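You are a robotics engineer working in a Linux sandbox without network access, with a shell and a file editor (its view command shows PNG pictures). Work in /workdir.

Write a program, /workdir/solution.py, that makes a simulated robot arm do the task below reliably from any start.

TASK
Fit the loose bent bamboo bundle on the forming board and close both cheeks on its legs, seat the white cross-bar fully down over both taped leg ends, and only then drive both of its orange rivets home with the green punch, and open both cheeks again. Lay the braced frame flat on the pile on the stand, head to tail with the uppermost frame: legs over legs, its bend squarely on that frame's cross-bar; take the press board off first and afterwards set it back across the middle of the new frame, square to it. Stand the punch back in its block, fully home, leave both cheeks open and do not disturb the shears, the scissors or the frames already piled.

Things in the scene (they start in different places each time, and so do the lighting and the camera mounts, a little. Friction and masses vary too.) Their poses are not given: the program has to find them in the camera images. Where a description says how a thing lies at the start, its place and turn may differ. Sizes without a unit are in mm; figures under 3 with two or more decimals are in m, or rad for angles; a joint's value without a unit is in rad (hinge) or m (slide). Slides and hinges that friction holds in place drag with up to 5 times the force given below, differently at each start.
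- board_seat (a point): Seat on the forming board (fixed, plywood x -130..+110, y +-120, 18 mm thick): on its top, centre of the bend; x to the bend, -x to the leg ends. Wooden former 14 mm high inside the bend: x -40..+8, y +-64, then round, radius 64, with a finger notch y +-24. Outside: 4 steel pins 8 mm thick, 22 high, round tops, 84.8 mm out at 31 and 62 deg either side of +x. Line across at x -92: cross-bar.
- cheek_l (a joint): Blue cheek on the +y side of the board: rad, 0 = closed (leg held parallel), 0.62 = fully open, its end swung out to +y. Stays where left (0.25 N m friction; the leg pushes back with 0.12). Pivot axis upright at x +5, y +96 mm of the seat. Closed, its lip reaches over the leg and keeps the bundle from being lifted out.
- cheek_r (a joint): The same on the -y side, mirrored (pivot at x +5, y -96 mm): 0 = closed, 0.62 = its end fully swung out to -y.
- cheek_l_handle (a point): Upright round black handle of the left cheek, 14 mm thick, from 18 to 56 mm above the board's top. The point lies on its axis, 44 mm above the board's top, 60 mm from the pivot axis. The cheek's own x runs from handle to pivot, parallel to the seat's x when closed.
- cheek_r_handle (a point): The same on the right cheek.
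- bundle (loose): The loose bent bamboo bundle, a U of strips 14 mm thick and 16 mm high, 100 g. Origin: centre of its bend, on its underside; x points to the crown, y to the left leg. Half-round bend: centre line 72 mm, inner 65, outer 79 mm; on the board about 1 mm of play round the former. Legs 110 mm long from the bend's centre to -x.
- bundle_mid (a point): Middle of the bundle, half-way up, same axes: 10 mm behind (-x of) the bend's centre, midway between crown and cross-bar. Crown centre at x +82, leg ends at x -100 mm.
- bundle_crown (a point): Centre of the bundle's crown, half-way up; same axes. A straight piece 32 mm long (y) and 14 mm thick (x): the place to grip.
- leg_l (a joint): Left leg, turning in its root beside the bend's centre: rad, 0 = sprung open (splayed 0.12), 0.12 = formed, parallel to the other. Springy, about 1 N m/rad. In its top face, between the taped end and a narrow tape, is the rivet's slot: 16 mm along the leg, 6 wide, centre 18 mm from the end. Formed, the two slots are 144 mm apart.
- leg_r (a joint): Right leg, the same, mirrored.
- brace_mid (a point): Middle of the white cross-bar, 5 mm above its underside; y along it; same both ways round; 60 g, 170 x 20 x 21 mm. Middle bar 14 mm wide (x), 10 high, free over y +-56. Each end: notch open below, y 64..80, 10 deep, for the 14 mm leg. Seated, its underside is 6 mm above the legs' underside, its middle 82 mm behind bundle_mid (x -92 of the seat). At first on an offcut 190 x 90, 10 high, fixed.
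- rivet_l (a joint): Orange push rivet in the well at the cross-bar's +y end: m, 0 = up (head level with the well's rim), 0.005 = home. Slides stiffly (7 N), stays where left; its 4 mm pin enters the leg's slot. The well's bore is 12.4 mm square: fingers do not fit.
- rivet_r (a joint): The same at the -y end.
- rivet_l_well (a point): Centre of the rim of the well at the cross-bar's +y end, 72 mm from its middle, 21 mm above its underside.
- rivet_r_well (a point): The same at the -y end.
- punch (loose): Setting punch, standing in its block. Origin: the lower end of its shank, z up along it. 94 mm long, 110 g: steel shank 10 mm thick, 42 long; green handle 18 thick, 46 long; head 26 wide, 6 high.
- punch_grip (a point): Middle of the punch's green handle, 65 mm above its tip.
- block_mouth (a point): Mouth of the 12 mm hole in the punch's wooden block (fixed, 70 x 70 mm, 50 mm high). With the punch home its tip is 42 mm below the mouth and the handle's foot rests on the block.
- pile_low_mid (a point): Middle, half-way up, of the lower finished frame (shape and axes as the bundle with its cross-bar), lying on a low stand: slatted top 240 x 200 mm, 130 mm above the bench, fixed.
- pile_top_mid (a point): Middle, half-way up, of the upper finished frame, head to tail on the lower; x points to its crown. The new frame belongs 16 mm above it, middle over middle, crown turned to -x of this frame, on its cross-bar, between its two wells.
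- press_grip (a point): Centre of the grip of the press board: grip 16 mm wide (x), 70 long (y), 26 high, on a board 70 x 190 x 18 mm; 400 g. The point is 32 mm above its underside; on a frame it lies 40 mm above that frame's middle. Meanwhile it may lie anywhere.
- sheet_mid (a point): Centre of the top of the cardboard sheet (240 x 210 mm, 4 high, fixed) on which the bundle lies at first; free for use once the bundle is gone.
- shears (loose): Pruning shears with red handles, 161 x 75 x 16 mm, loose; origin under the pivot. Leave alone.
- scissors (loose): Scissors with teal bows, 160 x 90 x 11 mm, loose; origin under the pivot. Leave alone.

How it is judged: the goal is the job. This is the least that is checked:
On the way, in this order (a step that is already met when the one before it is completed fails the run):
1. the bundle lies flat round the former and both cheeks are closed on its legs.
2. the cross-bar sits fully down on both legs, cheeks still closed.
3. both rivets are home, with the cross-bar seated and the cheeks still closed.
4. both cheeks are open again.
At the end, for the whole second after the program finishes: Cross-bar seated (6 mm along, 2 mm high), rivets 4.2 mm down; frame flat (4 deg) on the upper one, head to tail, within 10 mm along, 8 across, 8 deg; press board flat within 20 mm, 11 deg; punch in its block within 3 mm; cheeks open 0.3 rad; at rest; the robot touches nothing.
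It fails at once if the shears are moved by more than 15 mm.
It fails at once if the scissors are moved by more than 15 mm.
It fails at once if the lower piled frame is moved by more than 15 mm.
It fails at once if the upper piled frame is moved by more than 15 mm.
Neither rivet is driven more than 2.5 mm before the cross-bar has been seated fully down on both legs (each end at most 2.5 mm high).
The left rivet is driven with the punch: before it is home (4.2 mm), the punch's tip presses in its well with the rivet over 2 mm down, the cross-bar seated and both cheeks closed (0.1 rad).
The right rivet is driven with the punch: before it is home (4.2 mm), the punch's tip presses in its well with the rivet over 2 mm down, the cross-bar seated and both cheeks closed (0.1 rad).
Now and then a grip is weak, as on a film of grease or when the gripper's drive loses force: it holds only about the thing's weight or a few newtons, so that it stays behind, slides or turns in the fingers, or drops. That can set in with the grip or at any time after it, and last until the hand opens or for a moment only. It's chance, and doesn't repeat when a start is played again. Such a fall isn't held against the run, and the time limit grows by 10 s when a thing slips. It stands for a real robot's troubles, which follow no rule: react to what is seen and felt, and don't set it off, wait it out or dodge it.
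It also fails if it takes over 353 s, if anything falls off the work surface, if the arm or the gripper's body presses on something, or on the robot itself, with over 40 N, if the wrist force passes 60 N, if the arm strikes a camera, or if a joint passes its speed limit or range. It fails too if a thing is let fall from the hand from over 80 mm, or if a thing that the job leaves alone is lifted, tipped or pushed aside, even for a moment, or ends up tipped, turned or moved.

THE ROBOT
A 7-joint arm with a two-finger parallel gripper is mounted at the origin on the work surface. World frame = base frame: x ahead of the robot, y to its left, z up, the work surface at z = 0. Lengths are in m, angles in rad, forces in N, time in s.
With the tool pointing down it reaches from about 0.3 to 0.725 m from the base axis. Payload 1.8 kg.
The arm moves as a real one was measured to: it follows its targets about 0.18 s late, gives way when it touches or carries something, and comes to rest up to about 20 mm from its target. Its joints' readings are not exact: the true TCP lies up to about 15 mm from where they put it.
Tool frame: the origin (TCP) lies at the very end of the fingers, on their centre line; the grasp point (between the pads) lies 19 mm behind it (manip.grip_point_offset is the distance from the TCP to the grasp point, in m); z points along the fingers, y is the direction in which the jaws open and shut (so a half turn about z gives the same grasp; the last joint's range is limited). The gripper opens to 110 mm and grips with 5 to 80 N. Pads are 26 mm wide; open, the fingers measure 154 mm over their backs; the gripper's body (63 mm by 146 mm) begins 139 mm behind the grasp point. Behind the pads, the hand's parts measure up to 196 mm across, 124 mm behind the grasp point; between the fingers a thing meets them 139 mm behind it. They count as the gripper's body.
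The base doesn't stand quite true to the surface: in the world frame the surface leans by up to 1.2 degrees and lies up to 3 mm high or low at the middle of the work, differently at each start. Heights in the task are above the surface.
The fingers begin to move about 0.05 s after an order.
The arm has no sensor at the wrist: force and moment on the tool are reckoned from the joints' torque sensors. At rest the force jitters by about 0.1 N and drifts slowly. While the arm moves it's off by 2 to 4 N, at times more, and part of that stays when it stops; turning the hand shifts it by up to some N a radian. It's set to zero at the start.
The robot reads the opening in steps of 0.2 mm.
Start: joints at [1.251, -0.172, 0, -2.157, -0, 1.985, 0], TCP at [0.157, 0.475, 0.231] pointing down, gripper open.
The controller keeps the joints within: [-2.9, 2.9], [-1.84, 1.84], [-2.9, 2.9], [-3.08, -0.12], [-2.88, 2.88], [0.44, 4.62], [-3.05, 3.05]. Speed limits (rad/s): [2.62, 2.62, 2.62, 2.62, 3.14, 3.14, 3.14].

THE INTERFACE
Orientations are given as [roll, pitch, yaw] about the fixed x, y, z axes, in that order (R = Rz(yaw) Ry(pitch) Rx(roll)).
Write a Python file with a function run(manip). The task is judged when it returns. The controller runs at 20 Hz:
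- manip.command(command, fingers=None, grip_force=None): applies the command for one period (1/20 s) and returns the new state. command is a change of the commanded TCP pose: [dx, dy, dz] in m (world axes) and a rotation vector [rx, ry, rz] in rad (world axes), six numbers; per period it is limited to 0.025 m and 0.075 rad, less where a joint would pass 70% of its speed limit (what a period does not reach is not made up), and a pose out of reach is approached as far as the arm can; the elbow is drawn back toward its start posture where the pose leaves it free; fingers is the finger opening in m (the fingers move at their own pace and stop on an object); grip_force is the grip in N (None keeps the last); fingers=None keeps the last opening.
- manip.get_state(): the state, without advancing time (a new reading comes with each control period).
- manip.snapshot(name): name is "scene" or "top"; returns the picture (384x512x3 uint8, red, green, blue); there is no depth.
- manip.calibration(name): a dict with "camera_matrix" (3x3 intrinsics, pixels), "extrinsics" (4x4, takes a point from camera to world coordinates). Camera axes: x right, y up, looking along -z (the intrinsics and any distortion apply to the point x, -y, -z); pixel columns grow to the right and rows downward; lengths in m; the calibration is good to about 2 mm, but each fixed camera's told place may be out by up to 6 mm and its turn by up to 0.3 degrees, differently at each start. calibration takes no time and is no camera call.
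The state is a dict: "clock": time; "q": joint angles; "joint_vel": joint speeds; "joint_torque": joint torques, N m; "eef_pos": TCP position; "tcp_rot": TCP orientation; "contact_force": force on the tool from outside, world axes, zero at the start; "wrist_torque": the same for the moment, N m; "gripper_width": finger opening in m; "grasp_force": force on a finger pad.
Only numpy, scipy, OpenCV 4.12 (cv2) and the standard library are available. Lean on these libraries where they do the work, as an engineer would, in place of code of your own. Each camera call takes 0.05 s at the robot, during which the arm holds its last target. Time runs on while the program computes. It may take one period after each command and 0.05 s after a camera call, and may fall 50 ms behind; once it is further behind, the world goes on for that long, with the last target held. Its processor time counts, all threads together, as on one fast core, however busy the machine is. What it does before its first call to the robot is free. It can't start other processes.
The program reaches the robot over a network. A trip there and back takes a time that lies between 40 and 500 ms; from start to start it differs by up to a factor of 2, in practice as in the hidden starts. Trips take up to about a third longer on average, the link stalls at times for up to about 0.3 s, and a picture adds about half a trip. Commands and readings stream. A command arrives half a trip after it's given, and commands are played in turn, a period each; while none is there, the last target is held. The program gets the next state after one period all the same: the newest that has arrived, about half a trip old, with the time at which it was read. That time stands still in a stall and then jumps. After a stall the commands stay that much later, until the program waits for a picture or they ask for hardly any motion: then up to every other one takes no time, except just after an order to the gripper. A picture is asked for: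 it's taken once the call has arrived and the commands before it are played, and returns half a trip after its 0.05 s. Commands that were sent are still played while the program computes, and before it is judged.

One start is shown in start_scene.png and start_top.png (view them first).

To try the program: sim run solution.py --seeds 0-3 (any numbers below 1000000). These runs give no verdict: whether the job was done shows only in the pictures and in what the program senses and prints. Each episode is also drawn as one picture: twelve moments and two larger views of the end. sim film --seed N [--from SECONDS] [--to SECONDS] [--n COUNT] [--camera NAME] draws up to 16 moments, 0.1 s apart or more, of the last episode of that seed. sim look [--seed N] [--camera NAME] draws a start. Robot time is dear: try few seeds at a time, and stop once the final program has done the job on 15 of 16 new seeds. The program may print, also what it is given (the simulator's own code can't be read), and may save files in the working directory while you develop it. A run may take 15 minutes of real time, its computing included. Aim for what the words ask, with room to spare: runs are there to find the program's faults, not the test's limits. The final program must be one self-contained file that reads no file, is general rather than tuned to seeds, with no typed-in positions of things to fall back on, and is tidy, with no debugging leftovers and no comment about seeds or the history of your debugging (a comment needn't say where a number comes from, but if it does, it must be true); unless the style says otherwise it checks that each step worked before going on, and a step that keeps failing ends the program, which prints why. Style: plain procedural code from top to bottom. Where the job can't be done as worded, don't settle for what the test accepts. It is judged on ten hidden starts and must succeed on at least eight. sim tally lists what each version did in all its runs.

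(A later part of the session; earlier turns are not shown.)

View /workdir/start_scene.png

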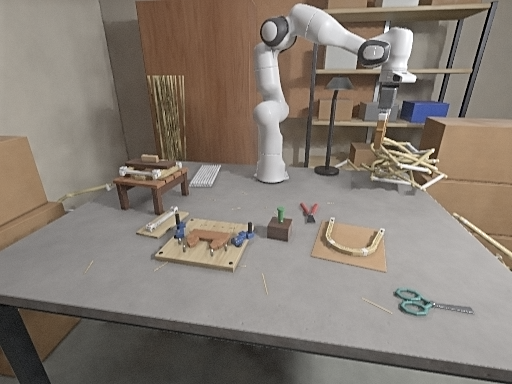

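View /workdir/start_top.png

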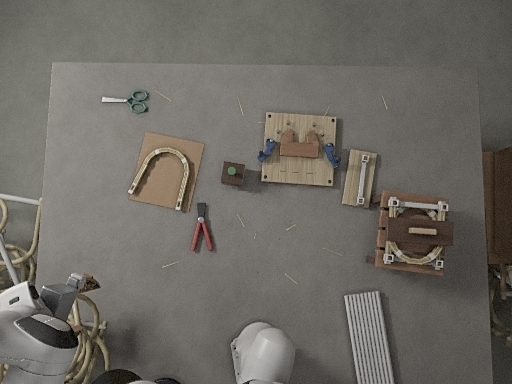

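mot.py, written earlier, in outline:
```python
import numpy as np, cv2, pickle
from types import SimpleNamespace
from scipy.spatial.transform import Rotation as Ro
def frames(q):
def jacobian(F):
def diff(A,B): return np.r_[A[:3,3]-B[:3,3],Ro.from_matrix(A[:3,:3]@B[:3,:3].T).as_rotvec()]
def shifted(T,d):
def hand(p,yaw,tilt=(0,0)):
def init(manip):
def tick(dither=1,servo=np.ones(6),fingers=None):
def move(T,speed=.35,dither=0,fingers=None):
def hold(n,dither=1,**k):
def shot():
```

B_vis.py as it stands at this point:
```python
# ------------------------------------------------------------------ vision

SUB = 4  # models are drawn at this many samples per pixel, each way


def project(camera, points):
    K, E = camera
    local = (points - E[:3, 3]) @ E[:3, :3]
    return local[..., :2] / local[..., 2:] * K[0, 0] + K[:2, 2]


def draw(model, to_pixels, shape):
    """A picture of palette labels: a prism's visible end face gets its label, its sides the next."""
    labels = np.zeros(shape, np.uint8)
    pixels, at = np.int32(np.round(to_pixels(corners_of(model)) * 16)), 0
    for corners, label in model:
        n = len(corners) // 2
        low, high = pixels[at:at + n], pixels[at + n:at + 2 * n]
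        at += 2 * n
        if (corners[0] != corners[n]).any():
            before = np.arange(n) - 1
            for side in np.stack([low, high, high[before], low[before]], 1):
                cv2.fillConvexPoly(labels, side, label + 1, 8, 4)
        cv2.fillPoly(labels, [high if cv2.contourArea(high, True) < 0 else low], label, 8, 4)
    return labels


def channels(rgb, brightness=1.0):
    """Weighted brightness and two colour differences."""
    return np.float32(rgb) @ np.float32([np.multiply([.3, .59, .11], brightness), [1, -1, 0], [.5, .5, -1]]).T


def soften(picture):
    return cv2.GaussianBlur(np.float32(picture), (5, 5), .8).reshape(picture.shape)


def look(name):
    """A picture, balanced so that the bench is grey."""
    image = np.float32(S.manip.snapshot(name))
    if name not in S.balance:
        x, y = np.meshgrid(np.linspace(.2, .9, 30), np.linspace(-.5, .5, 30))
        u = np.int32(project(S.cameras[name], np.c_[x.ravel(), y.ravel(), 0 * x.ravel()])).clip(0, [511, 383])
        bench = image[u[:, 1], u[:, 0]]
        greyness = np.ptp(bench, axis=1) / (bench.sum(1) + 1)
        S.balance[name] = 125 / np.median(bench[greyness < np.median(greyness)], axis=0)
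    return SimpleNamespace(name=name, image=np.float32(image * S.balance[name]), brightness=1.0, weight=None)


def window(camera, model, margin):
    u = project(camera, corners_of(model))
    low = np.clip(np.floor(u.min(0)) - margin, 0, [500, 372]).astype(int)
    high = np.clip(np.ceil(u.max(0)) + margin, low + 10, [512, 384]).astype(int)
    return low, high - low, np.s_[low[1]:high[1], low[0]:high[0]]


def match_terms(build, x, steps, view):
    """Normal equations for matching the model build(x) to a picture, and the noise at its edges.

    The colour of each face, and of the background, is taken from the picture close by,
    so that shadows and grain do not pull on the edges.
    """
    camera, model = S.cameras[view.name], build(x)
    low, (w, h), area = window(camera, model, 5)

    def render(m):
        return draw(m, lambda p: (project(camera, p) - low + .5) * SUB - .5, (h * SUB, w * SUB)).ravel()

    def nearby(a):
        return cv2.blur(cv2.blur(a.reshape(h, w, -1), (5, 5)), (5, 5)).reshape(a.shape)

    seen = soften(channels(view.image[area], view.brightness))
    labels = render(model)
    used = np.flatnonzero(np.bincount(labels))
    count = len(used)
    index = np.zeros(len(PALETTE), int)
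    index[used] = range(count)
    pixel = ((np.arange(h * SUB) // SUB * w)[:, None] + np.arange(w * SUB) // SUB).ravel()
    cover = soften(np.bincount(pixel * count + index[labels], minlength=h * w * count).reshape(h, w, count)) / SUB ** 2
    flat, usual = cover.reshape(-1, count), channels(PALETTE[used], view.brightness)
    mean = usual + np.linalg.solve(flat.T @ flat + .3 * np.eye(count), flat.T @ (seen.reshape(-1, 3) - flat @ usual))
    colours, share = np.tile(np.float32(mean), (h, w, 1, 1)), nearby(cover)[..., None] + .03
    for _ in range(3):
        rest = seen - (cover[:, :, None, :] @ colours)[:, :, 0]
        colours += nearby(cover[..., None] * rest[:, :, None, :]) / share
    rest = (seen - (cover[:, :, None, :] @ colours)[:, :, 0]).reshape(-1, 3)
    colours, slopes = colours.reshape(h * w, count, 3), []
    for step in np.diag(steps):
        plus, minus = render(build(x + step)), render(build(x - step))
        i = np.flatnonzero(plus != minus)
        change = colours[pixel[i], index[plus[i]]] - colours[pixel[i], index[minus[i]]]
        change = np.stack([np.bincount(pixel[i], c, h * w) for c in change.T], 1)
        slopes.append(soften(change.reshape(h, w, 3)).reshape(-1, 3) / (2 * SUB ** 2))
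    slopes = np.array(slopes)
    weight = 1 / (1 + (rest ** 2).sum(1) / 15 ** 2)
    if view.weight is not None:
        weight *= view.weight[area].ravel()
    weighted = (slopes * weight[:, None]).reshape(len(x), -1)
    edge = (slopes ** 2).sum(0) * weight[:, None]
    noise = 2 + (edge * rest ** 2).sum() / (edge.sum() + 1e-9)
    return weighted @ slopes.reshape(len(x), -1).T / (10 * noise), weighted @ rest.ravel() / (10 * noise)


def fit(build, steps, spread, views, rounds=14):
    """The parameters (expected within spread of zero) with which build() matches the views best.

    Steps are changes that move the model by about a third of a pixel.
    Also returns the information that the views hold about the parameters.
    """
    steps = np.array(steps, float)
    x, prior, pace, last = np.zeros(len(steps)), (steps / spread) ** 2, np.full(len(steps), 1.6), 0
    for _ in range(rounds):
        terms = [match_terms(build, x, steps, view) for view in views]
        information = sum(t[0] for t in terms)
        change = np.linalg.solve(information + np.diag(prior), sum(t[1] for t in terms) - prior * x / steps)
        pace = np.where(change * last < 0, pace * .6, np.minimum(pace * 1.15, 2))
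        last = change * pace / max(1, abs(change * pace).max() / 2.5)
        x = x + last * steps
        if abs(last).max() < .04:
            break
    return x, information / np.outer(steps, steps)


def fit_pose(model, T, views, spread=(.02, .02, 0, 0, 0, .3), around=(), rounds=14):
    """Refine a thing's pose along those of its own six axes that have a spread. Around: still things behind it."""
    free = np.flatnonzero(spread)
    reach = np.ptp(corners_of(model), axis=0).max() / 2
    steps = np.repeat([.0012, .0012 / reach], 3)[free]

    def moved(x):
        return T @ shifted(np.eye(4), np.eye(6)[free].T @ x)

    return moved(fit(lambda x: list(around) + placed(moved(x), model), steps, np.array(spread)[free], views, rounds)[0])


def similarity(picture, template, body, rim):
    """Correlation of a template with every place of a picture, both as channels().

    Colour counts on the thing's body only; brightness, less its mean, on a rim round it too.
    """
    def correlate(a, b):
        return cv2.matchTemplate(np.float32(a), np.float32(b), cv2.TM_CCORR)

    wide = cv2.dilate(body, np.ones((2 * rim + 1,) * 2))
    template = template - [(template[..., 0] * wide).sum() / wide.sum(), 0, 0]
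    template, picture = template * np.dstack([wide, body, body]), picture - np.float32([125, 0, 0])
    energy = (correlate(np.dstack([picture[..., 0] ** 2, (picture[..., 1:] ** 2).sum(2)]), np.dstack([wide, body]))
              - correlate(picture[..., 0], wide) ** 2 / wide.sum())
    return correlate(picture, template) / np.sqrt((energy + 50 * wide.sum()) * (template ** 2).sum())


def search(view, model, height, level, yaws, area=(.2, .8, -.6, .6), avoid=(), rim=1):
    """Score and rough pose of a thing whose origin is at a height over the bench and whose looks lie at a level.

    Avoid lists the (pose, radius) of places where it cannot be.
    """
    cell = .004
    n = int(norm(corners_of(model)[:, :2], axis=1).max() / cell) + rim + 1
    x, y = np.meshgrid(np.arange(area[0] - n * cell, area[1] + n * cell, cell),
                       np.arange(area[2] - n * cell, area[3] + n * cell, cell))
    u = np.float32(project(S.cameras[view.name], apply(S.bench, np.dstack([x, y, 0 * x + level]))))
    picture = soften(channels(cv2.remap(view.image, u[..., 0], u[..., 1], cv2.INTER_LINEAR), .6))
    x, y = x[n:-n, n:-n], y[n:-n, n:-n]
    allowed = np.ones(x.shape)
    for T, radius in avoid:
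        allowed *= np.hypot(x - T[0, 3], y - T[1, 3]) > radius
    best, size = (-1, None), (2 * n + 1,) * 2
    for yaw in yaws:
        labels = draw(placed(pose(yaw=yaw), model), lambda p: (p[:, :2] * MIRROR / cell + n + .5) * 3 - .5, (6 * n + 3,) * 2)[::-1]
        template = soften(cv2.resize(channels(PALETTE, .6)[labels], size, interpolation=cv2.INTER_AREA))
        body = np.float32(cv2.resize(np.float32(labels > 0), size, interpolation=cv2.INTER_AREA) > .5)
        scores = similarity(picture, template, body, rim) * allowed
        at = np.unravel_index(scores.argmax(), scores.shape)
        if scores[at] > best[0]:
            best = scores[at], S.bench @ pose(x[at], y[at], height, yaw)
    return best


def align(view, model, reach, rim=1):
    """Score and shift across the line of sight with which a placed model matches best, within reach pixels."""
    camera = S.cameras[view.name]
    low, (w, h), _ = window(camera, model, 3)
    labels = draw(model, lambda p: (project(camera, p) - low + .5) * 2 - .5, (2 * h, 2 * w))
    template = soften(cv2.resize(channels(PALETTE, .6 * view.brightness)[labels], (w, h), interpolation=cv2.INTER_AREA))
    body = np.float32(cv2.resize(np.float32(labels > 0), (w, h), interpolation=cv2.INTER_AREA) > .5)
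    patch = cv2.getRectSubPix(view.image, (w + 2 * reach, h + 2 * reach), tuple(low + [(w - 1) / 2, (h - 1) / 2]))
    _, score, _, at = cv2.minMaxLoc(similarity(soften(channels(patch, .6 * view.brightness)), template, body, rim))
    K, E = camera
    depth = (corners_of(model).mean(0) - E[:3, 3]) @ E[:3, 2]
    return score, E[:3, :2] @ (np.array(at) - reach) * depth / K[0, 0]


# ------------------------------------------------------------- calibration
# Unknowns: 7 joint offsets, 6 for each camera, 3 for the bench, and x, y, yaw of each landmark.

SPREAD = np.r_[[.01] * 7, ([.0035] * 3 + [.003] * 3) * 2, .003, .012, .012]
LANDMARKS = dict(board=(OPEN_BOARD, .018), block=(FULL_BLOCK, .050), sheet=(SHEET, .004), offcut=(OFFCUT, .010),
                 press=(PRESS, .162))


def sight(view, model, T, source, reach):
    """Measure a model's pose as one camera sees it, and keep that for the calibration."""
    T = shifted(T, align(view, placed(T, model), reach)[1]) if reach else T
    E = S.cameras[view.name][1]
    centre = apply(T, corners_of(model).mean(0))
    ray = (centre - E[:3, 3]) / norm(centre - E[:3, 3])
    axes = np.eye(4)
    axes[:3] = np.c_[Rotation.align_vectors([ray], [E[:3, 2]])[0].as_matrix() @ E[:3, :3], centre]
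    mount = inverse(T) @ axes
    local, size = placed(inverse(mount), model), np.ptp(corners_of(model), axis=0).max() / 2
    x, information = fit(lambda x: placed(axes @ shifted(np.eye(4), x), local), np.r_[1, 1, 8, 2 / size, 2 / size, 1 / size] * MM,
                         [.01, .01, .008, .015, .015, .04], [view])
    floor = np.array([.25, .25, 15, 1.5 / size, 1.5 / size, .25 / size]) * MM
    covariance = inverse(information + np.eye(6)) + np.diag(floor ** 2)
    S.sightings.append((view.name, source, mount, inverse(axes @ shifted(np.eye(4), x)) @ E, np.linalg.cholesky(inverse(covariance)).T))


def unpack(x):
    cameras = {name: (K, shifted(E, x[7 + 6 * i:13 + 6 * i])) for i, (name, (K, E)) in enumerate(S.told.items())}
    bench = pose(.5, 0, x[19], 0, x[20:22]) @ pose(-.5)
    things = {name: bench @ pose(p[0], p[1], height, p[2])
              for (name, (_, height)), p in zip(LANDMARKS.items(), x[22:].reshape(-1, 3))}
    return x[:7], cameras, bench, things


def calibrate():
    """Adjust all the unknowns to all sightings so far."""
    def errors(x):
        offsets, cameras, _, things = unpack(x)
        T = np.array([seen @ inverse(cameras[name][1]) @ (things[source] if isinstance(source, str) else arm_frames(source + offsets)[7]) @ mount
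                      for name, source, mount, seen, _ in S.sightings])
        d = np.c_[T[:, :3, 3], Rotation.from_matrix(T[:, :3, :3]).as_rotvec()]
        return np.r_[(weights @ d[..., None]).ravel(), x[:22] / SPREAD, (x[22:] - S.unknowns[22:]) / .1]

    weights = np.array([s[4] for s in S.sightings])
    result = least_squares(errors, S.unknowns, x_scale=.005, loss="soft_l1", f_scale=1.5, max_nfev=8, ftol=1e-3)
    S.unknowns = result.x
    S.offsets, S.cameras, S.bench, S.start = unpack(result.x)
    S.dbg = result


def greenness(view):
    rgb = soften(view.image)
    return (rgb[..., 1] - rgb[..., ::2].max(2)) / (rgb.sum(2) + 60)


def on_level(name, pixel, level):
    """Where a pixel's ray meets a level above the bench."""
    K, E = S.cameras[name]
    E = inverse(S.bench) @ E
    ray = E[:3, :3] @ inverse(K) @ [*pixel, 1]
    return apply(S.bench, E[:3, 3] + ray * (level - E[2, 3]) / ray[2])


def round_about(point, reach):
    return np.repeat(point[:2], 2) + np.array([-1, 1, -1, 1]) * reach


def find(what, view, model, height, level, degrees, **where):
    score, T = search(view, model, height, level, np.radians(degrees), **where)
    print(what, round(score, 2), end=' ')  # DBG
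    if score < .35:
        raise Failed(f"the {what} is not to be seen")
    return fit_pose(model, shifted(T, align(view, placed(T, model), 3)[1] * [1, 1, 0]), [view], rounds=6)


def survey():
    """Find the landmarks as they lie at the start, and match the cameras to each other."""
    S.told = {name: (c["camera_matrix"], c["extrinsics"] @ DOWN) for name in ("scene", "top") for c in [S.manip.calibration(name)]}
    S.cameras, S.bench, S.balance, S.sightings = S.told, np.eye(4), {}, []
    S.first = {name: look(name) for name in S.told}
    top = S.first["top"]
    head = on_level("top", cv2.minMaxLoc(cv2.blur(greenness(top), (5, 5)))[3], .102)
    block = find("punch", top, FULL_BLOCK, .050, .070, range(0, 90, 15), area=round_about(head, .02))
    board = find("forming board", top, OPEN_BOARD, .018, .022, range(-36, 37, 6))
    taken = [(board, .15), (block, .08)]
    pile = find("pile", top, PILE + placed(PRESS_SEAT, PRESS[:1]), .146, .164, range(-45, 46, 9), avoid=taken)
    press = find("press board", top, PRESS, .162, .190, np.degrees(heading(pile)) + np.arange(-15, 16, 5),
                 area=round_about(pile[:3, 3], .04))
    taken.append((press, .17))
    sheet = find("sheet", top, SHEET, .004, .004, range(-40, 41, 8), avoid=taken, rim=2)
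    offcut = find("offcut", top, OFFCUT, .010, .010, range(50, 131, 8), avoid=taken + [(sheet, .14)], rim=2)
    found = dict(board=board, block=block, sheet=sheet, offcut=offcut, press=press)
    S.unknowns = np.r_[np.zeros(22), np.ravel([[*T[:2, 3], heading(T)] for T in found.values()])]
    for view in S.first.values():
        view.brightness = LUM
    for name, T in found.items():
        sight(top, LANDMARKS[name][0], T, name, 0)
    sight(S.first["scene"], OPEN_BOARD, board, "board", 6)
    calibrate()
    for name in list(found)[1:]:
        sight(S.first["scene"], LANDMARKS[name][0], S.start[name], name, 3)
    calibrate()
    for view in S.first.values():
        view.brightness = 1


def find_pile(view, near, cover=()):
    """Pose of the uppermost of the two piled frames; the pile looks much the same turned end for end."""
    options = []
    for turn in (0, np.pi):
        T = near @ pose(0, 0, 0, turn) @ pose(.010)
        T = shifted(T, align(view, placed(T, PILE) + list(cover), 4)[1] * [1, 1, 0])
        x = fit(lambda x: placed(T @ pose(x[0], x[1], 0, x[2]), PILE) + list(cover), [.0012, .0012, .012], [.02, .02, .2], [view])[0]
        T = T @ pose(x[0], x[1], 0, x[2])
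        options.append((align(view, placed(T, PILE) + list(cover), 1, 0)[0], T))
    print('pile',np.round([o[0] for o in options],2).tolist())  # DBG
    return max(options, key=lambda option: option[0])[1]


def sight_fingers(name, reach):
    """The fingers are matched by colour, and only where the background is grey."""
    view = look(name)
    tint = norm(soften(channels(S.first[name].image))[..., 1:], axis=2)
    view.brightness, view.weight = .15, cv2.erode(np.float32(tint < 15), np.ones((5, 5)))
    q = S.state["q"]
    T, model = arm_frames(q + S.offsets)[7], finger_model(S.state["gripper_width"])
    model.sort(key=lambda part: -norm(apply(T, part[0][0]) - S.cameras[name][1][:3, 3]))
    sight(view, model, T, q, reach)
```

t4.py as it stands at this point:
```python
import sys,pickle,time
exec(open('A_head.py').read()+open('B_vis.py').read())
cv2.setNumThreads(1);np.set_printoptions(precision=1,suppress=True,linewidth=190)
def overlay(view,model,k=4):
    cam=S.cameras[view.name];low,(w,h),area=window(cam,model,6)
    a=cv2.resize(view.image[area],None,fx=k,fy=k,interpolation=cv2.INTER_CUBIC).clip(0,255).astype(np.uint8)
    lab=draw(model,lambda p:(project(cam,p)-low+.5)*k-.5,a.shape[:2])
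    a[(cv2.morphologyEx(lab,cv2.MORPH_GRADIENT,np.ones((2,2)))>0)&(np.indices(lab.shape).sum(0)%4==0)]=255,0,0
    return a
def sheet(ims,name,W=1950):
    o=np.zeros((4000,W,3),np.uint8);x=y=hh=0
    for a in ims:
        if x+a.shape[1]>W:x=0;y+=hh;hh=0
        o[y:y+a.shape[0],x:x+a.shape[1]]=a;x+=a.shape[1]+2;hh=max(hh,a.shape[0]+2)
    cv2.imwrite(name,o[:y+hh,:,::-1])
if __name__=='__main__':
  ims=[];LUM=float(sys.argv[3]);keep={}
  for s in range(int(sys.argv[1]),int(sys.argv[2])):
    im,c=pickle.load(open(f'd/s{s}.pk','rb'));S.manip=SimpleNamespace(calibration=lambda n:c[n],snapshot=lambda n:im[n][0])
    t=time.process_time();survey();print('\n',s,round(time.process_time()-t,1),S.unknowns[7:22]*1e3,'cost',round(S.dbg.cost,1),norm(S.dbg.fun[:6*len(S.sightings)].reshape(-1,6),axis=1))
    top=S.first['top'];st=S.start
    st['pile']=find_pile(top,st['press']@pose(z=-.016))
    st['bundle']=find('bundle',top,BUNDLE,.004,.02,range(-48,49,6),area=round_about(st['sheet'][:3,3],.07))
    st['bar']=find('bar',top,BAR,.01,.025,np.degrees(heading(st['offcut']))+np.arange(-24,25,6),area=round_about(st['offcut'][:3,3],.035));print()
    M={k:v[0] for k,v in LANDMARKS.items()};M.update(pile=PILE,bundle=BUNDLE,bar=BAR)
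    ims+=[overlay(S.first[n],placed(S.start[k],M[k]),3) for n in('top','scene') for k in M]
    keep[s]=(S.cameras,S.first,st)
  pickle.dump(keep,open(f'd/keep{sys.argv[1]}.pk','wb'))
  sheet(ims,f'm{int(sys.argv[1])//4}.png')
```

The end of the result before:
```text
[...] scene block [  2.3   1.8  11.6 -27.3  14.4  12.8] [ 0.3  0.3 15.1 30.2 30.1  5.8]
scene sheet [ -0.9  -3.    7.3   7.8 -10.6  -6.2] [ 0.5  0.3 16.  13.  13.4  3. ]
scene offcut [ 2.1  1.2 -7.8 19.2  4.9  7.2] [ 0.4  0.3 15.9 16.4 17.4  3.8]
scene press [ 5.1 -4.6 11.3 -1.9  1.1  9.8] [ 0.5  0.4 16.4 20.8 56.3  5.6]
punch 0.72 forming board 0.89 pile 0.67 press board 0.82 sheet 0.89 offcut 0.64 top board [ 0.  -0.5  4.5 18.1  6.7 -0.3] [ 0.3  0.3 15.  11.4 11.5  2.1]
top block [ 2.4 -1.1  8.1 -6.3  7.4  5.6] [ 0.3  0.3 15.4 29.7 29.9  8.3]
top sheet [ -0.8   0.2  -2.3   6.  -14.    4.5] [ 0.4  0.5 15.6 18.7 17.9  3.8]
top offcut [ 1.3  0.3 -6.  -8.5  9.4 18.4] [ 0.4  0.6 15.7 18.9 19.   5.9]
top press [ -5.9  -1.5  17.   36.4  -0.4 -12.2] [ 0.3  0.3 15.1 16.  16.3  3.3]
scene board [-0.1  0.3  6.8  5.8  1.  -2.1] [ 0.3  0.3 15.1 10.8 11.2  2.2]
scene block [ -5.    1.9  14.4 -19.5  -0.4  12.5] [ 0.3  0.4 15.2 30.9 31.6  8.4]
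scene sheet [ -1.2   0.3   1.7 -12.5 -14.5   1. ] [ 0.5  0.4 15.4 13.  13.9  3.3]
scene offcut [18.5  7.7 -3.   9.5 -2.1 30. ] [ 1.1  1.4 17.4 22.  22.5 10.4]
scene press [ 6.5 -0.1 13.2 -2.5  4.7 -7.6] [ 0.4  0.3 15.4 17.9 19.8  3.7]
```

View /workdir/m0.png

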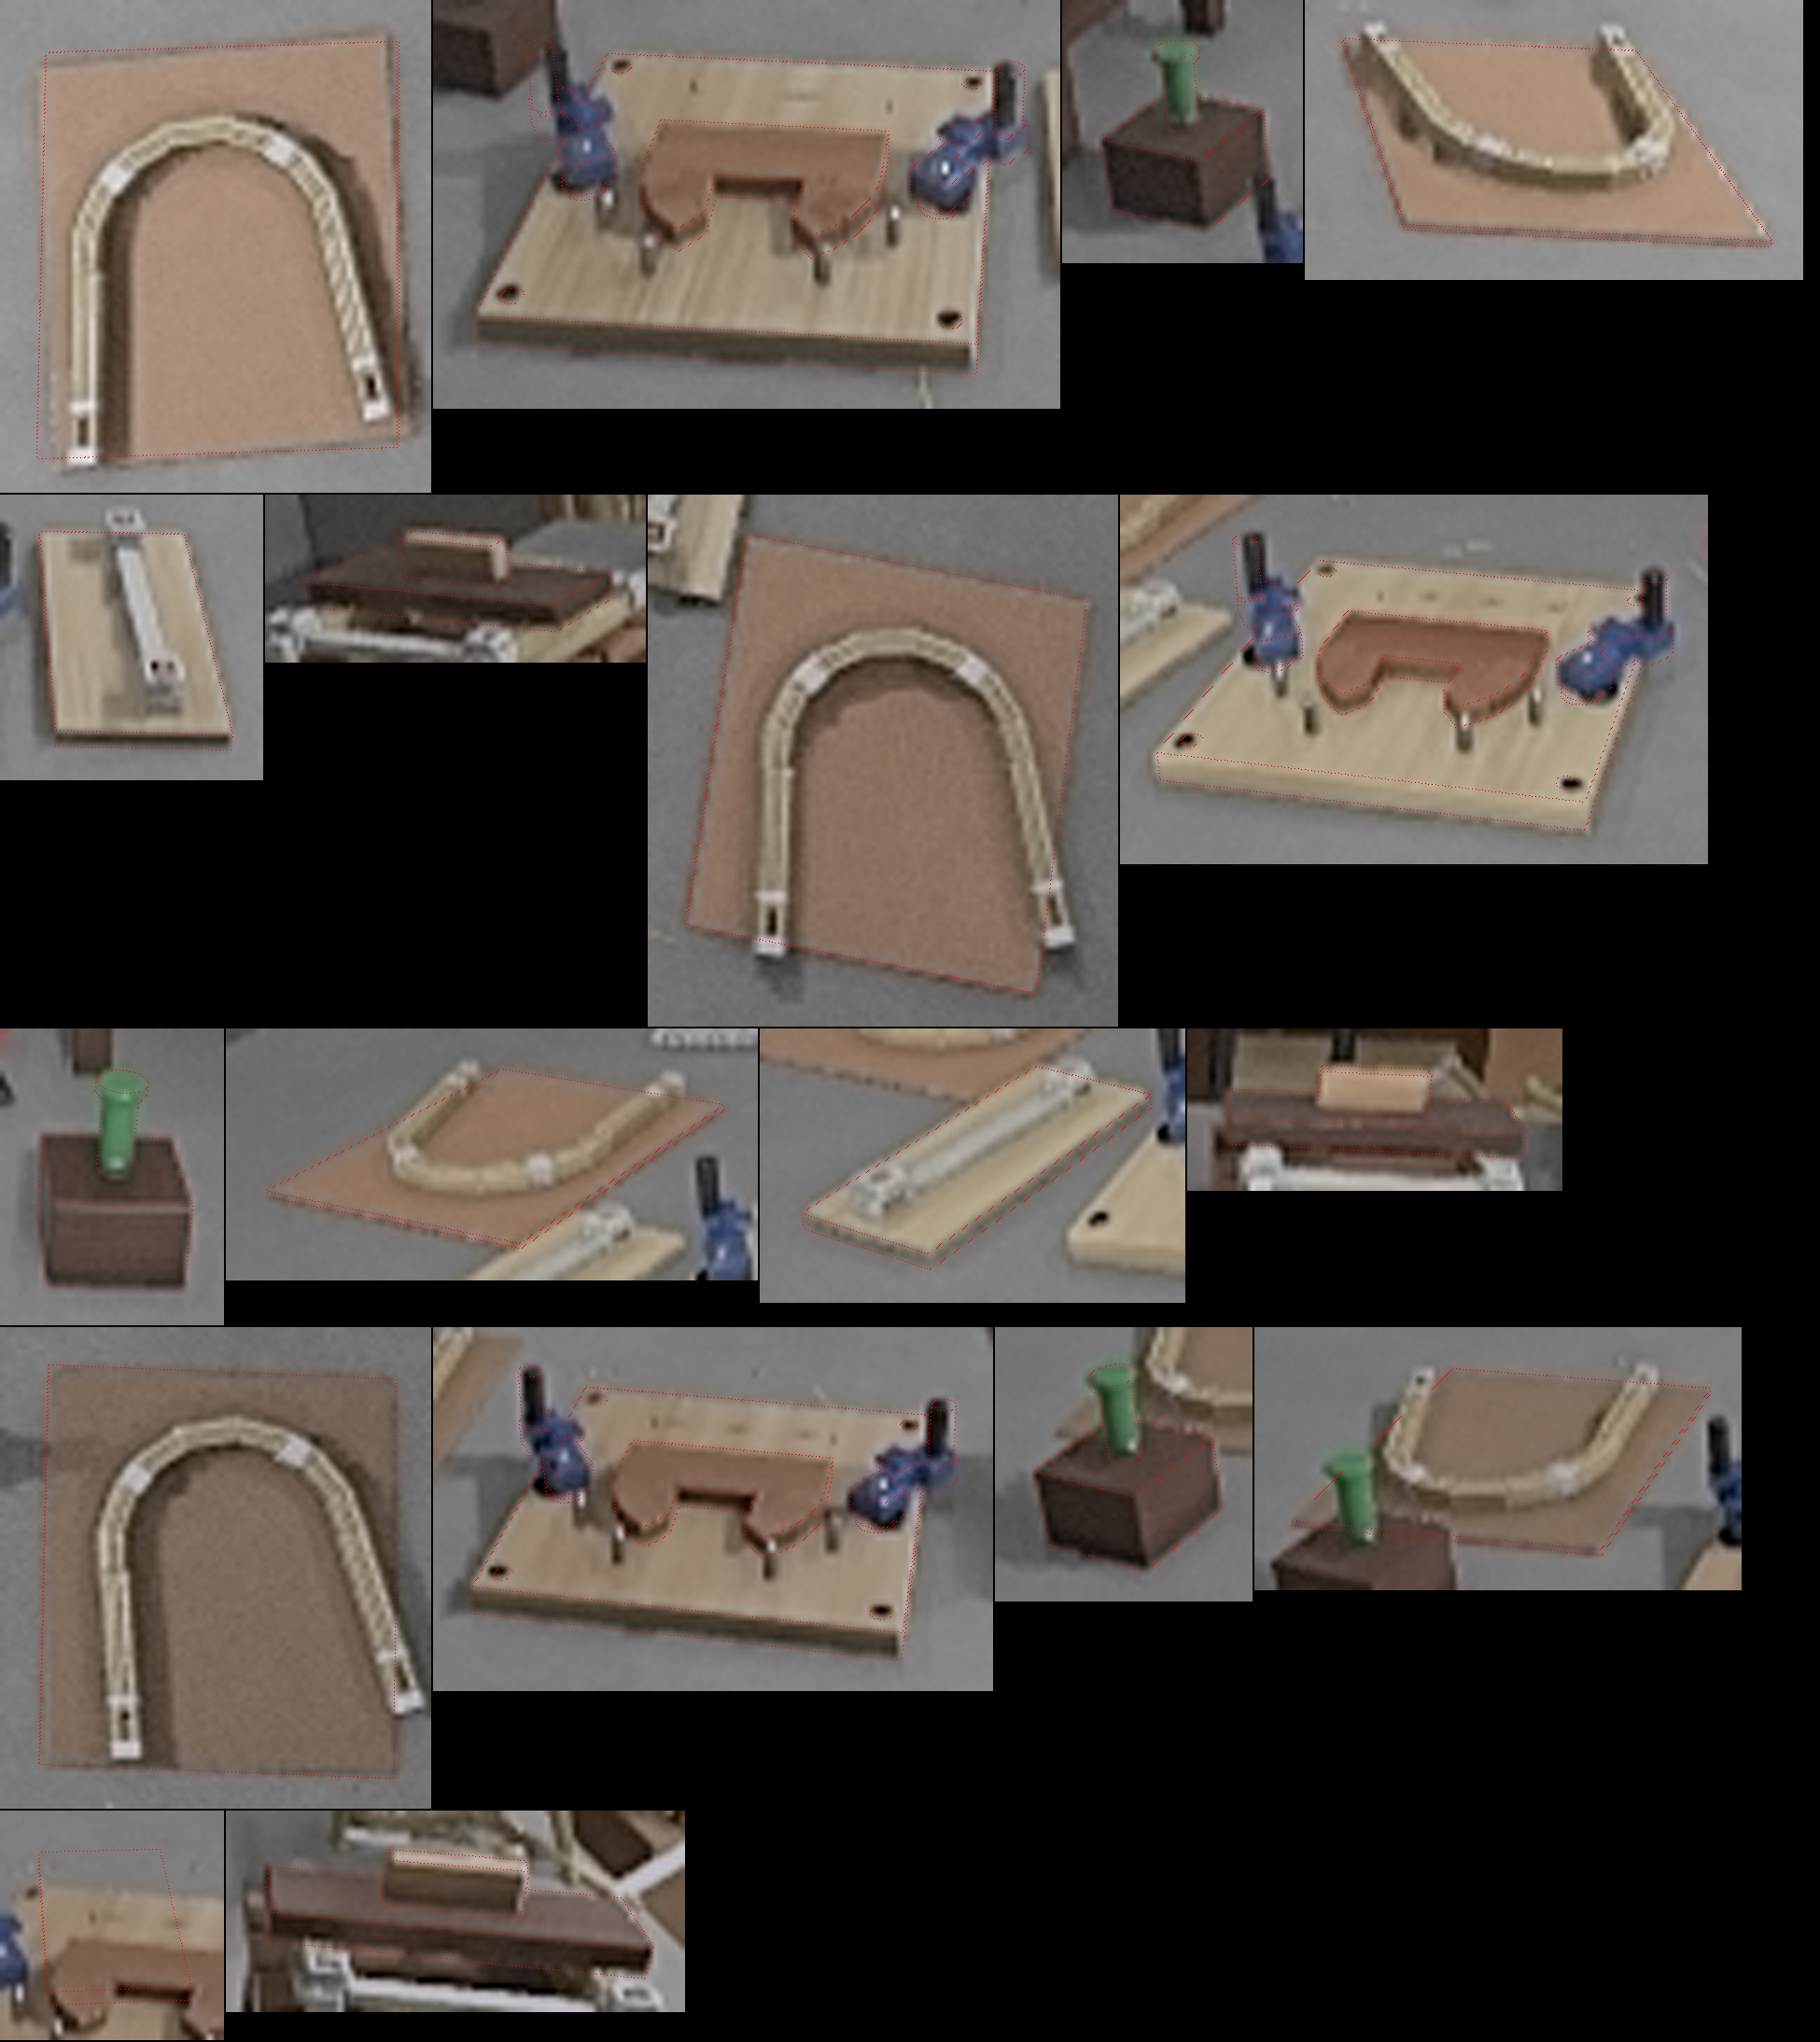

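```bash
cd /workdir; python3 - <<'E'
s=open('B_vis.py').read()
s=s.replace("def match_terms(build, x, steps, view):","def match_terms(build, x, steps, view, local):")
s=s.replace("""is taken from the picture close by,
    so that shadows""","""is taken from the picture: if local,
    from close by, so that shadows""")
s=s.replace("(5, 5)), (5, 5)).reshape(a.shape)","(7, 7)), (7, 7)).reshape(a.shape)")
s=s.replace("    for _ in range(3):\n        rest","    for _ in range(3 * local):\n        rest")
s=s.replace("weight = 1 / (1 + (rest ** 2).sum(1) / 15 ** 2)","weight = 1 / (1 + (rest ** 2).sum(1) / (15 if local else 40) ** 2)")
a=s.index("    x, prior, pace, last");b=s.index("    return x, information /")
s=s[:a]+'''    x, prior = np.zeros(len(steps)), (steps / spread) ** 2
    for local, enough in ((False, .15), (True, .03)):
        pace, last = np.full(len(steps), 1.5), 0
        for _ in range(rounds):
            terms = [match_terms(build, x, steps, view, local) for view in views]
            information = sum(t[0] for t in terms)
            change = np.linalg.solve(information + np.diag(prior), sum(t[1] for t in terms) - prior * x / steps)
            pace = np.where(change * last < 0, pace * .6, np.minimum(pace * 1.25, 3))
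            last = change * pace / max(1, abs(change * pace).max() / 2.5)
            x = x + last * steps
            if abs(last).max() < enough:
                break
'''+s[b:]
s=s.replace("rounds=14","rounds=10")
s=s.replace("taken = [(board, .15), (block, .08)]","taken = [(board @ pose(-.010), .18), (block, .08)]")
s=s.replace('''find("offcut", top, OFFCUT, .010, .010, range(50, 131, 8), avoid=taken + [(sheet, .14)], rim=2)''','''find("offcut", top, OFFCUT, .010, .010, range(50, 131, 8), avoid=taken + [(sheet, .14)], rim=2)''')
s=s.replace("taken.append((press, .17))","taken.append((press, .14))").replace("pose(-.010), .18)","pose(-.010), .16)")
open('B_vis.py','w').write(s)
E
export OMP_NUM_THREADS=1 OPENBLAS_NUM_THREADS=1; for L in .4 1; do for l in 0 4 8 12; do python3 t4.py $l $((l+4)) $L > o$l.txt 2>&1 & done; wait; cat o0.txt o4.txt o8.txt o12.txt | grep cost; echo; done; cat o0.txt o4.txt o8.txt o12.txt | grep bar
cat > t6.py <<'E'
exec(open('t4.py').read().split("if __name__")[0])
K={}
for l in (0,4,8,12):K.update(pickle.load(open(f'd/keep{l}.pk','rb')))
def run(name,mk,g,st,views=('top','scene'),iters=12):
    g=np.array(g,float);st=np.array(st,float);n=len(g);X={(s,v):np.zeros(3) for s in K for v in views}
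    for it in range(iters):
        H=np.eye(n)*.05;b=np.zeros(n);sch=[]
        for s in K:
            S.cameras,first,P=K[s]
            for v in views:
                bl=lambda x:placed(P[name]@pose(x[0],x[1],0,x[2]),mk(x[3:]))
                h,r=match_terms(bl,np.r_[X[s,v],g],np.r_[.0012,.0012,.012,st],first[v],it>3)
                A=inverse(h[:3,:3]+.01*np.eye(3));H+=h[3:,3:]-h[3:,:3]@A@h[:3,3:];b+=r[3:]-h[3:,:3]@A@r[:3];sch.append((s,v,A,h[:3,3:],r[:3]))
        d=np.linalg.solve(H,b)*1.5;g+=np.clip(d,-2,2)*st
        for s,v,A,B,r in sch:X[s,v]+=A@(r*1.5-B@d)*[.0012,.0012,.012]
    print(name,g,'\n',np.std([X[s,'top']-X[s,views[-1]] for s in K],0)*1e3,np.mean([X[s,'top']-X[s,views[-1]] for s in K],0)*1e3)
def board(g):
    horn=np.vstack([[[g[0],g[1]]],arc(g[1],90,32,6),[[40,g[2]],[g[3],g[2]]]])
    m=[prism(rect(-130,110,-120,120),-18,0,'ply')]+[prism(disc(g[4],x,y),0,g[18],'dark') for x in (g[5],g[6]) for y in (-g[7],g[7])]+[prism(np.vstack([horn,(horn*MIRROR)[::-1]]),0,14,'former')]
    for side in (1,-1):
        T,flip=cheek_frame(side,g[8]/100),[1,side]
        arm=np.array([[g[9],g[10]],[g[9],g[11]],[g[12],g[11]],[g[12],g[13]],[-50,g[13]],[-50,g[14]],[g[15],g[14]],[g[15],g[10]]])
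        m+=[prism(disc(g[19]),0,3,'dark',T),prism(arm*flip,1,18,'blue',T),prism(rect(g[20],g[21],g[22],g[13])*flip,18,22,'blue',T),prism(disc(7,g[16],g[17]*side),18,56,'dark',T)]
    return m
def bar(g): return [prism(rect(-g[0],g[0],-g[1],g[1]),0,10,'white')]+[p for s in(1,-1) for p in(prism(rect(-g[2],g[2],g[1]*s,g[3]*s),0,g[4],'white'),prism(rect(-g[5],g[5],(72-g[6])*s,(72+g[6])*s),g[4],21,'white'),prism(rect(-g[7],g[7],(72-g[7])*s,(72+g[7])*s),21,21,'rivet'))]
if sys.argv[1]=='0':run('board',board,[-40,64,24,8,5.5,-115,95,107,58,4,-17,8,-17,-5,6,-70,-60,-2,1,12,-46,-26,-22],np.full(23,1.2))
else:run('bar',bar,[7,58,10,85,13,10,10,6.2],np.full(8,1.))
E
python3 t6.py 0 & python3 t6.py 1; wait
```

```text
 0 3.8 [ 0.1  0.8 -1.5 -0.8 -7.4 -2.2 -0.7 -0.8  1.3  0.3  4.1  1.7  0.1 11.9 -1.9] cost 18.6 [1.  1.4 1.2 2.1 2.5 1.2 3.1 0.9 2.1 1.7]
 1 4.2 [-6.4  7.5  2.3  0.8 -1.  -0.8  0.6 -0.8  1.5 -0.4 -0.7  1.5 -3.5  1.4  6.9] cost 43.3 [5.6 1.  3.9 0.9 0.6 3.4 1.7 6.4 5.1 1. ]
 2 3.5 [ 3.2 -0.7  1.8 -7.  -0.3 -1.8  0.1 -0.3 -1.3 -0.   0.8  2.4 -0.5  6.6 -0.7] cost 54.0 [2.7 1.3 3.3 1.7 2.5 4.1 4.1 2.7 8.5 7.7]
 3 4.2 [ 1.3 -2.6  1.6 -2.8  1.2  1.2  0.6  0.1 -0.7  0.3 -0.7 -1.7 -0.8  1.2 -0.5] cost 100.2 [ 3.3  1.2  3.3  9.   7.1  3.3  3.5 15.3 14.5  5.6]
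 4 3.9 [-3.7 -2.6 -1.7  0.9 -5.4 -1.9  0.3  0.3  1.  -0.7 -0.9  2.6  0.6 -0.8  9.2] cost 49.3 [7.1 0.7 2.3 0.7 1.9 5.7 2.1 4.  2.8 8. ]
 5 4.3 [-4.8  1.1 -2.8 -5.8  0.1 -5.1  0.2 -0.2  2.   0.6 -1.4  0.3  0.6  9.1  1.6] cost 28.0 [3.1 1.3 1.8 1.3 3.2 1.8 3.  1.4 3.4 2.8]
 6 4.2 [-1.7 -0.9 -0.  -0.2 -1.6 -4.1  1.7  0.8  1.   0.7  0.   5.2 -0.7 -0.2  8.8] cost 10.8 [2.  1.8 0.8 1.4 1.5 0.8 1.7 0.6 1.  1.1]
 7 4.1 [-0.1 -0.3 -1.5 -2.  -0.8  2.2  0.2  0.3  0.8  1.6  0.1 -1.8  0.6 12.9 -6.6] cost 25.7 [4.5 0.4 1.  2.9 1.6 4.7 1.2 1.8 2.3 1.5]
 8 4.1 [-1.3 -2.8  2.8  1.2  0.4 -0.4  0.3 -0.2 -0.2  0.5  0.1  2.  -2.3 -4.8  2.4] cost 36.6 [2.3 1.2 2.3 5.3 2.1 3.6 2.3 2.8 5.7 2. ]
 9 3.9 [ 4.5 -0.1  2.9  0.7 -2.9  0.6  0.1  0.1 -1.8  0.4  0.8 -1.2 -1.1 -2.2  3.4] cost 26.2 [3.2 1.  1.3 1.6 1.2 3.6 3.1 2.1 4.9 2.2]
 10 3.6 [-1.6 -1.6  0.9 -1.3 -1.8 -3.2  1.6  1.6  0.2  1.8  0.8  5.5 -0.8  4.6  8.2] cost 18.1 [3.1 0.9 0.7 1.8 3.8 1.5 1.2 1.7 1.3 1.8]
 11 3.4 [-3.5  1.8 -0.   2.3  1.9  0.5  0.2 -0.9  1.8  0.4 -0.2  0.7 -1.6 -4.1 -0.7] cost 34.0 [1.5 1.2 7.2 0.9 1.3 2.  2.  4.9 3.4 5.7]
 12 3.9 [ -5.8   1.   -2.7  -0.9   3.2   2.6   0.8  -1.2  -0.    1.4  -1.7  -4.4   2.   -6.  -10.1] cost 35.3 [4.9 1.9 1.2 2.  1.2 1.6 2.4 1.3 5.3 6. ]
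 13 3.4 [ 1.6  0.5  0.5 -1.1 -0.7 -0.2  0.1 -0.  -1.4  0.5 -0.2  0.4  0.8  0.8  0.5] cost 40.0 [1.9 1.5 7.  1.2 1.5 4.6 2.6 6.  3.5 3.1]
 14 3.0 [-0.5  1.5 -1.4  0.6  3.7  0.3 -0.5 -1.2  2.4  0.9  0.1 -0.9 -0.8 -5.6 -9. ] cost 46.5 [ 2.4  1.2  1.   0.8  1.3  3.9  1.7  1.6  1.6 16.4]
 15 3.4 [ 0.5  3.3  2.3 -7.   1.5 -3.5 -0.  -1.1  0.6  0.6  0.6 -1.2 -2.4 11.1 -2.3] cost 22.2 [4.4 1.  2.1 0.6 1.  2.2 2.5 2.6 0.5 2.2]

 0 4.0 [ 3.9  1.1 -3.1 -5.5 -4.6 -4.4  0.   0.1  0.5 -0.2  0.9  0.9  2.2  7.5 -1.1] cost 23.7 [1.1 1.1 3.  3.  2.1 2.5 2.7 2.6 0.8 1.2]
 1 4.0 [-5.7  7.5  1.9  1.8  0.3 -0.3  0.4 -0.5  2.2 -1.2 -0.3  2.3 -3.9  1.9  4.8] cost 40.0 [4.  1.1 2.1 1.4 0.9 2.9 2.  7.9 5.8 1.3]
 2 2.7 [ 2.7  1.4  4.6 -8.3 -1.  -1.6 -0.7 -1.8 -2.3  2.1  4.1  1.4 -0.9  8.4 -2.8] cost 30.8 [0.8 0.9 2.6 3.1 1.5 1.4 2.2 1.4 5.1 3.9]
 3 2.9 [  2.3  -0.2   2.   -3.3   1.   -3.   -2.4   0.2   2.8   2.8   2.1   3.6  -4.4   1.6 -19.4] cost 46.6 [ 1.2  1.   1.9  2.4  1.   2.3  1.4  4.6 16.3  2. ]
 4 4.1 [-2.2 -2.2 -0.9  1.5 -5.  -1.9  0.4  0.7  0.4 -0.3 -0.3  1.2  0.4 -1.8  8.2] cost 34.3 [3.9 0.7 2.4 0.8 2.3 6.6 1.7 1.9 2.6 4.5]
 5 3.9 [-3.9  1.  -1.4 -4.7 -0.1 -4.7  0.2 -0.1  1.6  0.1 -0.8  1.7 -0.2  5.7  1.3] cost 45.5 [3.6 1.  2.  2.  2.4 5.8 2.5 2.2 4.7 6.8]
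 6 3.5 [-4.1 -2.1 -0.4 -0.9 -2.6 -3.5  0.9  0.4  1.6 -0.1 -0.   1.1 -1.1  1.3  4.5] cost 34.6 [ 1.6  1.4 10.4  2.2  1.6  1.4  3.7  3.1  2.3  1.7]
 7 3.2 [-0.7  1.9 -2.6 -5.2  0.5  5.2  0.5 -0.6  0.7  1.2  0.  -4.   1.4 11.6 -5.4] cost 31.8 [3.6 0.5 1.9 2.8 1.3 5.3 2.2 2.9 2.5 1.5]
 8 4.1 [-1.1 -3.4  3.3  0.8  0.1 -2.3  0.4  0.  -0.5  0.5  0.3  3.6 -2.3 -6.8  4.1] cost 29.1 [1.4 0.9 1.5 3.8 1.9 3.7 1.9 2.1 5.4 1.6]
 9 4.2 [ 2.8 -0.8  2.7  1.  -4.  -1.5 -0.7  0.7  2.2 -0.7  5.4  2.4 -4.7 -2.3  6.2] cost 22.4 [2.8 1.6 0.8 1.3 1.1 4.  2.6 1.1 3.  1.4]
 10 2.9 [-0.2 -2.5  0.6 -3.7  0.1 -0.4 -0.1  0.4  0.1  0.1  0.2  1.5 -0.7  2.9  0.4] cost 28.1 [1.8 0.6 2.1 1.9 1.4 2.6 1.6 6.5 3.8 4.3]
 11 3.8 [-4.   2.5 -0.1  0.3  0.4 -0.8  0.9 -2.   3.2  1.3  0.4  1.8 -2.6 -6.8 -1.7] cost 24.2 [1.1 1.4 1.3 1.6 1.3 2.3 2.  4.4 4.6 2.5]
 12 4.3 [-3.8  1.2 -1.4  1.3  1.9  3.4 -0.1 -0.3  1.9  0.9 -0.3 -4.4 -0.4 -3.9 -1.6] cost 50.1 [4.4 0.9 1.4 1.6 2.2 2.8 3.4 2.4 8.9 8.8]
 13 4.0 [ 5.5 -1.1  3.6  1.  -2.  -2.6 -0.6  1.  -1.2 -0.7  1.6  2.7 -1.6 -0.3  6.7] cost 40.5 [ 1.4  0.8  1.1  1.7  0.9  3.8  1.5  1.4  2.3 12.3]
 14 4.5 [ -0.5   1.5   1.1  -0.9  -0.9  -0.6   1.2  -0.6   2.4   0.3  -0.5  -0.8  -2.9  -7.4 -21.8] cost 44.9 [ 2.1  1.4  1.4  1.2  1.7  4.7  1.1  3.   2.3 13. ]
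 15 3.4 [ 0.7  3.4  2.9 -6.   2.4 -2.8 -0.6 -1.5 -0.9  0.7 -0.6 -0.1 -1.4 11.9  1.8] cost 19.5 [1.7 1.  1.3 1.4 0.9 4.4 1.7 0.9 1.2 2.6]

bundle 0.82 bar 0.61 
bundle 0.87 bar 0.54 
bundle 0.83 bar 0.57 
bundle 0.83 bar 0.48 
bundle 0.81 bar 0.6 
bundle 0.85 bar 0.65 
bundle 0.83 bar 0.64 
bundle 0.86 bar 0.67 
bundle 0.83 bar 0.63 
bundle 0.85 bar 0.53 
bundle 0.86 bar 0.62 
bundle 0.82 bar 0.67 
bundle 0.84 bar 0.58 
bundle 0.85 bar 0.61 
bundle 0.85 bar 0.67 
bundle 0.87 bar 0.6 
bar [ 6.5 59.   8.7 83.3  9.2 10.6 10.3  5.9] 
 [ 2.   4.9 17.4] [-1.2  0.3  5.6]
board [ -39.1   64.4   22.8    7.2    4.9 -114.5   95.4  107.8   53.1    5.6  -16.4   14.   -17.2   -0.7    2.5  -72.7  -59.6   -1.5    3.4    1.1  -50.1  -29.2  -23.7] 
 [0.9 0.7 5.8] [-0.6 -0.1 -1.3]
```

```bash
cd /workdir; cat > a9.py <<'E'
import pickle,numpy as np,glob
from mot import *
np.set_printoptions(precision=2,suppress=True,linewidth=170)
def rip(L):
    q=np.array([l[2]['q'] for l in L]);p=np.array([l[2]['eef_pos'] for l in L]);f=lambda q:np.median(abs(q[2:-2]*2-q[4:]-q[:-4]),0)/4*1.4*1e3
    return f(q),f(p)
log=pickle.load(open(glob.glob('d/e3*')[0],'rb'))[0]
for a in (110+320,110+480,110+640):print(*rip(log[a+10:a+150]))
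for f in ('34657','34993'):
    log,shots,cal=pickle.load(open(f'd/e4_{f}.pk','rb'))
    for s in shots[1:6]+shots[11:12]:print(s[2]['eef_pos'],*rip(log[s[3]-35:s[3]-12]),log[s[3]][1]*1e3)
q=np.array([0.156,-0.182,-0.289,-2.843,-0.109,2.661,-1.603]);F=frames(q);J0=jacobian(F)
for off in (.2413,.15,.07):
  Jf=J0.copy();Jf[:3]+=np.cross(J0[3:].T,-off*F[7,:3,2]).T
  for kx in(400,500):
    K=np.diag([40,30,50,25,35,25,10])+Jf.T@np.diag([kx]*3+[15]*3)@Jf;print(off,kx,((J0@np.linalg.solve(K,J0.T))[:,:3]*1e3).T.ravel())
E
python3 a9.py
```

```text
[0.17 0.04 0.21 0.08 0.02 0.03 0.03] [0.02 0.18 0.01]
[0.04 0.3  0.39 0.33 0.78 0.91 1.69] [0.16 0.11 0.07]
[0.06 0.42 0.49 0.55 1.22 1.44 2.35] [0.27 0.15 0.07]
[0.45 0.35 0.28] [0.27 1.19 1.11 0.67 0.35 0.74 0.21] [0.49 0.56 0.37] [  3.2   -0.59   2.7    0.2   14.55 -18.45]
[ 0.45 -0.    0.15] [1.06 1.36 2.91 1.03 1.34 1.22 1.7 ] [0.15 0.63 0.36] [ 2.64 -0.69  0.41  8.48  6.43  4.36]
[ 0.45 -0.    0.15] [0.57 1.23 2.25 0.87 0.45 0.85 0.  ] [0.11 0.79 0.36] [  4.76  -3.17   1.73 -17.05 -16.73  -5.7 ]
[0.65 0.   0.15] [0.82 2.08 0.43 2.26 0.76 2.77 0.95] [0.26 0.65 0.52] [11.18 -4.77 -0.72  1.35 10.74  0.83]
[0.65 0.   0.15] [1.1  1.22 0.35 0.28 0.22 0.85 0.99] [0.34 0.41 0.62] [  2.26  -2.84  -1.24  24.59   0.55 -23.69]
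[ 0.45 -0.35  0.28] [0.64 1.53 0.77 1.18 0.2  0.71 0.2 ] [0.39 0.65 0.31] [ 6.76 -7.92 -1.84 19.06  8.03 -6.23]
[0.45 0.35 0.28] [0.41 1.66 1.03 1.38 0.65 1.54 0.51] [0.55 0.71 0.44] [  3.42  -0.48   2.73  -0.16  15.39 -18.96]
[ 0.45 -0.    0.15] [0.48 1.16 2.51 0.84 1.31 1.01 1.75] [0.19 0.65 0.18] [ 2.7  -0.55  0.28  8.53  6.32  4.86]
[ 0.45 -0.    0.15] [1.15 1.01 1.66 0.71 0.53 0.83 0.  ] [0.05 0.45 0.07] [  5.04  -3.4    1.7  -18.58 -17.47  -6.49]
[0.65 0.   0.15] [0.67 0.87 0.46 1.61 0.64 2.11 0.59] [0.27 0.79 0.43] [11.74 -4.08 -0.37  2.27 11.87  1.31]
[0.65 0.   0.15] [1.09 1.19 0.42 0.37 0.15 0.76 0.64] [0.29 0.53 0.69] [  2.27  -2.94  -1.36  25.33   0.53 -23.88]
[ 0.45 -0.35  0.28] [0.8  1.25 0.75 1.07 0.22 0.93 0.02] [0.32 0.21 0.21] [ 6.75 -7.45 -1.76 18.63  6.8  -7.83]
0.2413 400 [ 3.52 -0.19  1.25 -0.6  -7.28  0.09 -0.19  1.93  0.06  1.4  -0.05  0.77  1.25  0.06  1.34  0.37 -2.99 -0.01]
0.2413 500 [ 3.13 -0.16  1.03 -0.53 -6.7   0.07 -0.16  1.71  0.06  1.4  -0.08  0.54  1.03  0.06  1.16  0.36 -2.57 -0.01]
0.15 400 [ 2.68 -0.12  0.94 -0.48 -5.38  0.1  -0.12  1.79  0.05  1.05 -0.13  0.93  0.94  0.05  1.23  0.42 -2.35 -0.04]
0.15 500 [ 2.31 -0.1   0.76 -0.41 -4.81  0.08 -0.1   1.56  0.05  1.02 -0.15  0.71  0.76  0.05  1.07  0.41 -1.99 -0.04]
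0.07 400 [ 2.12 -0.09  0.73 -0.45 -3.92  0.12 -0.09  1.7   0.03  0.73 -0.12  1.1   0.73  0.03  1.15  0.44 -1.84 -0.06]
0.07 500 [ 1.79 -0.07  0.57 -0.39 -3.38  0.11 -0.07  1.46  0.03  0.68 -0.13  0.91  0.57  0.03  1.01  0.42 -1.52 -0.07]
```

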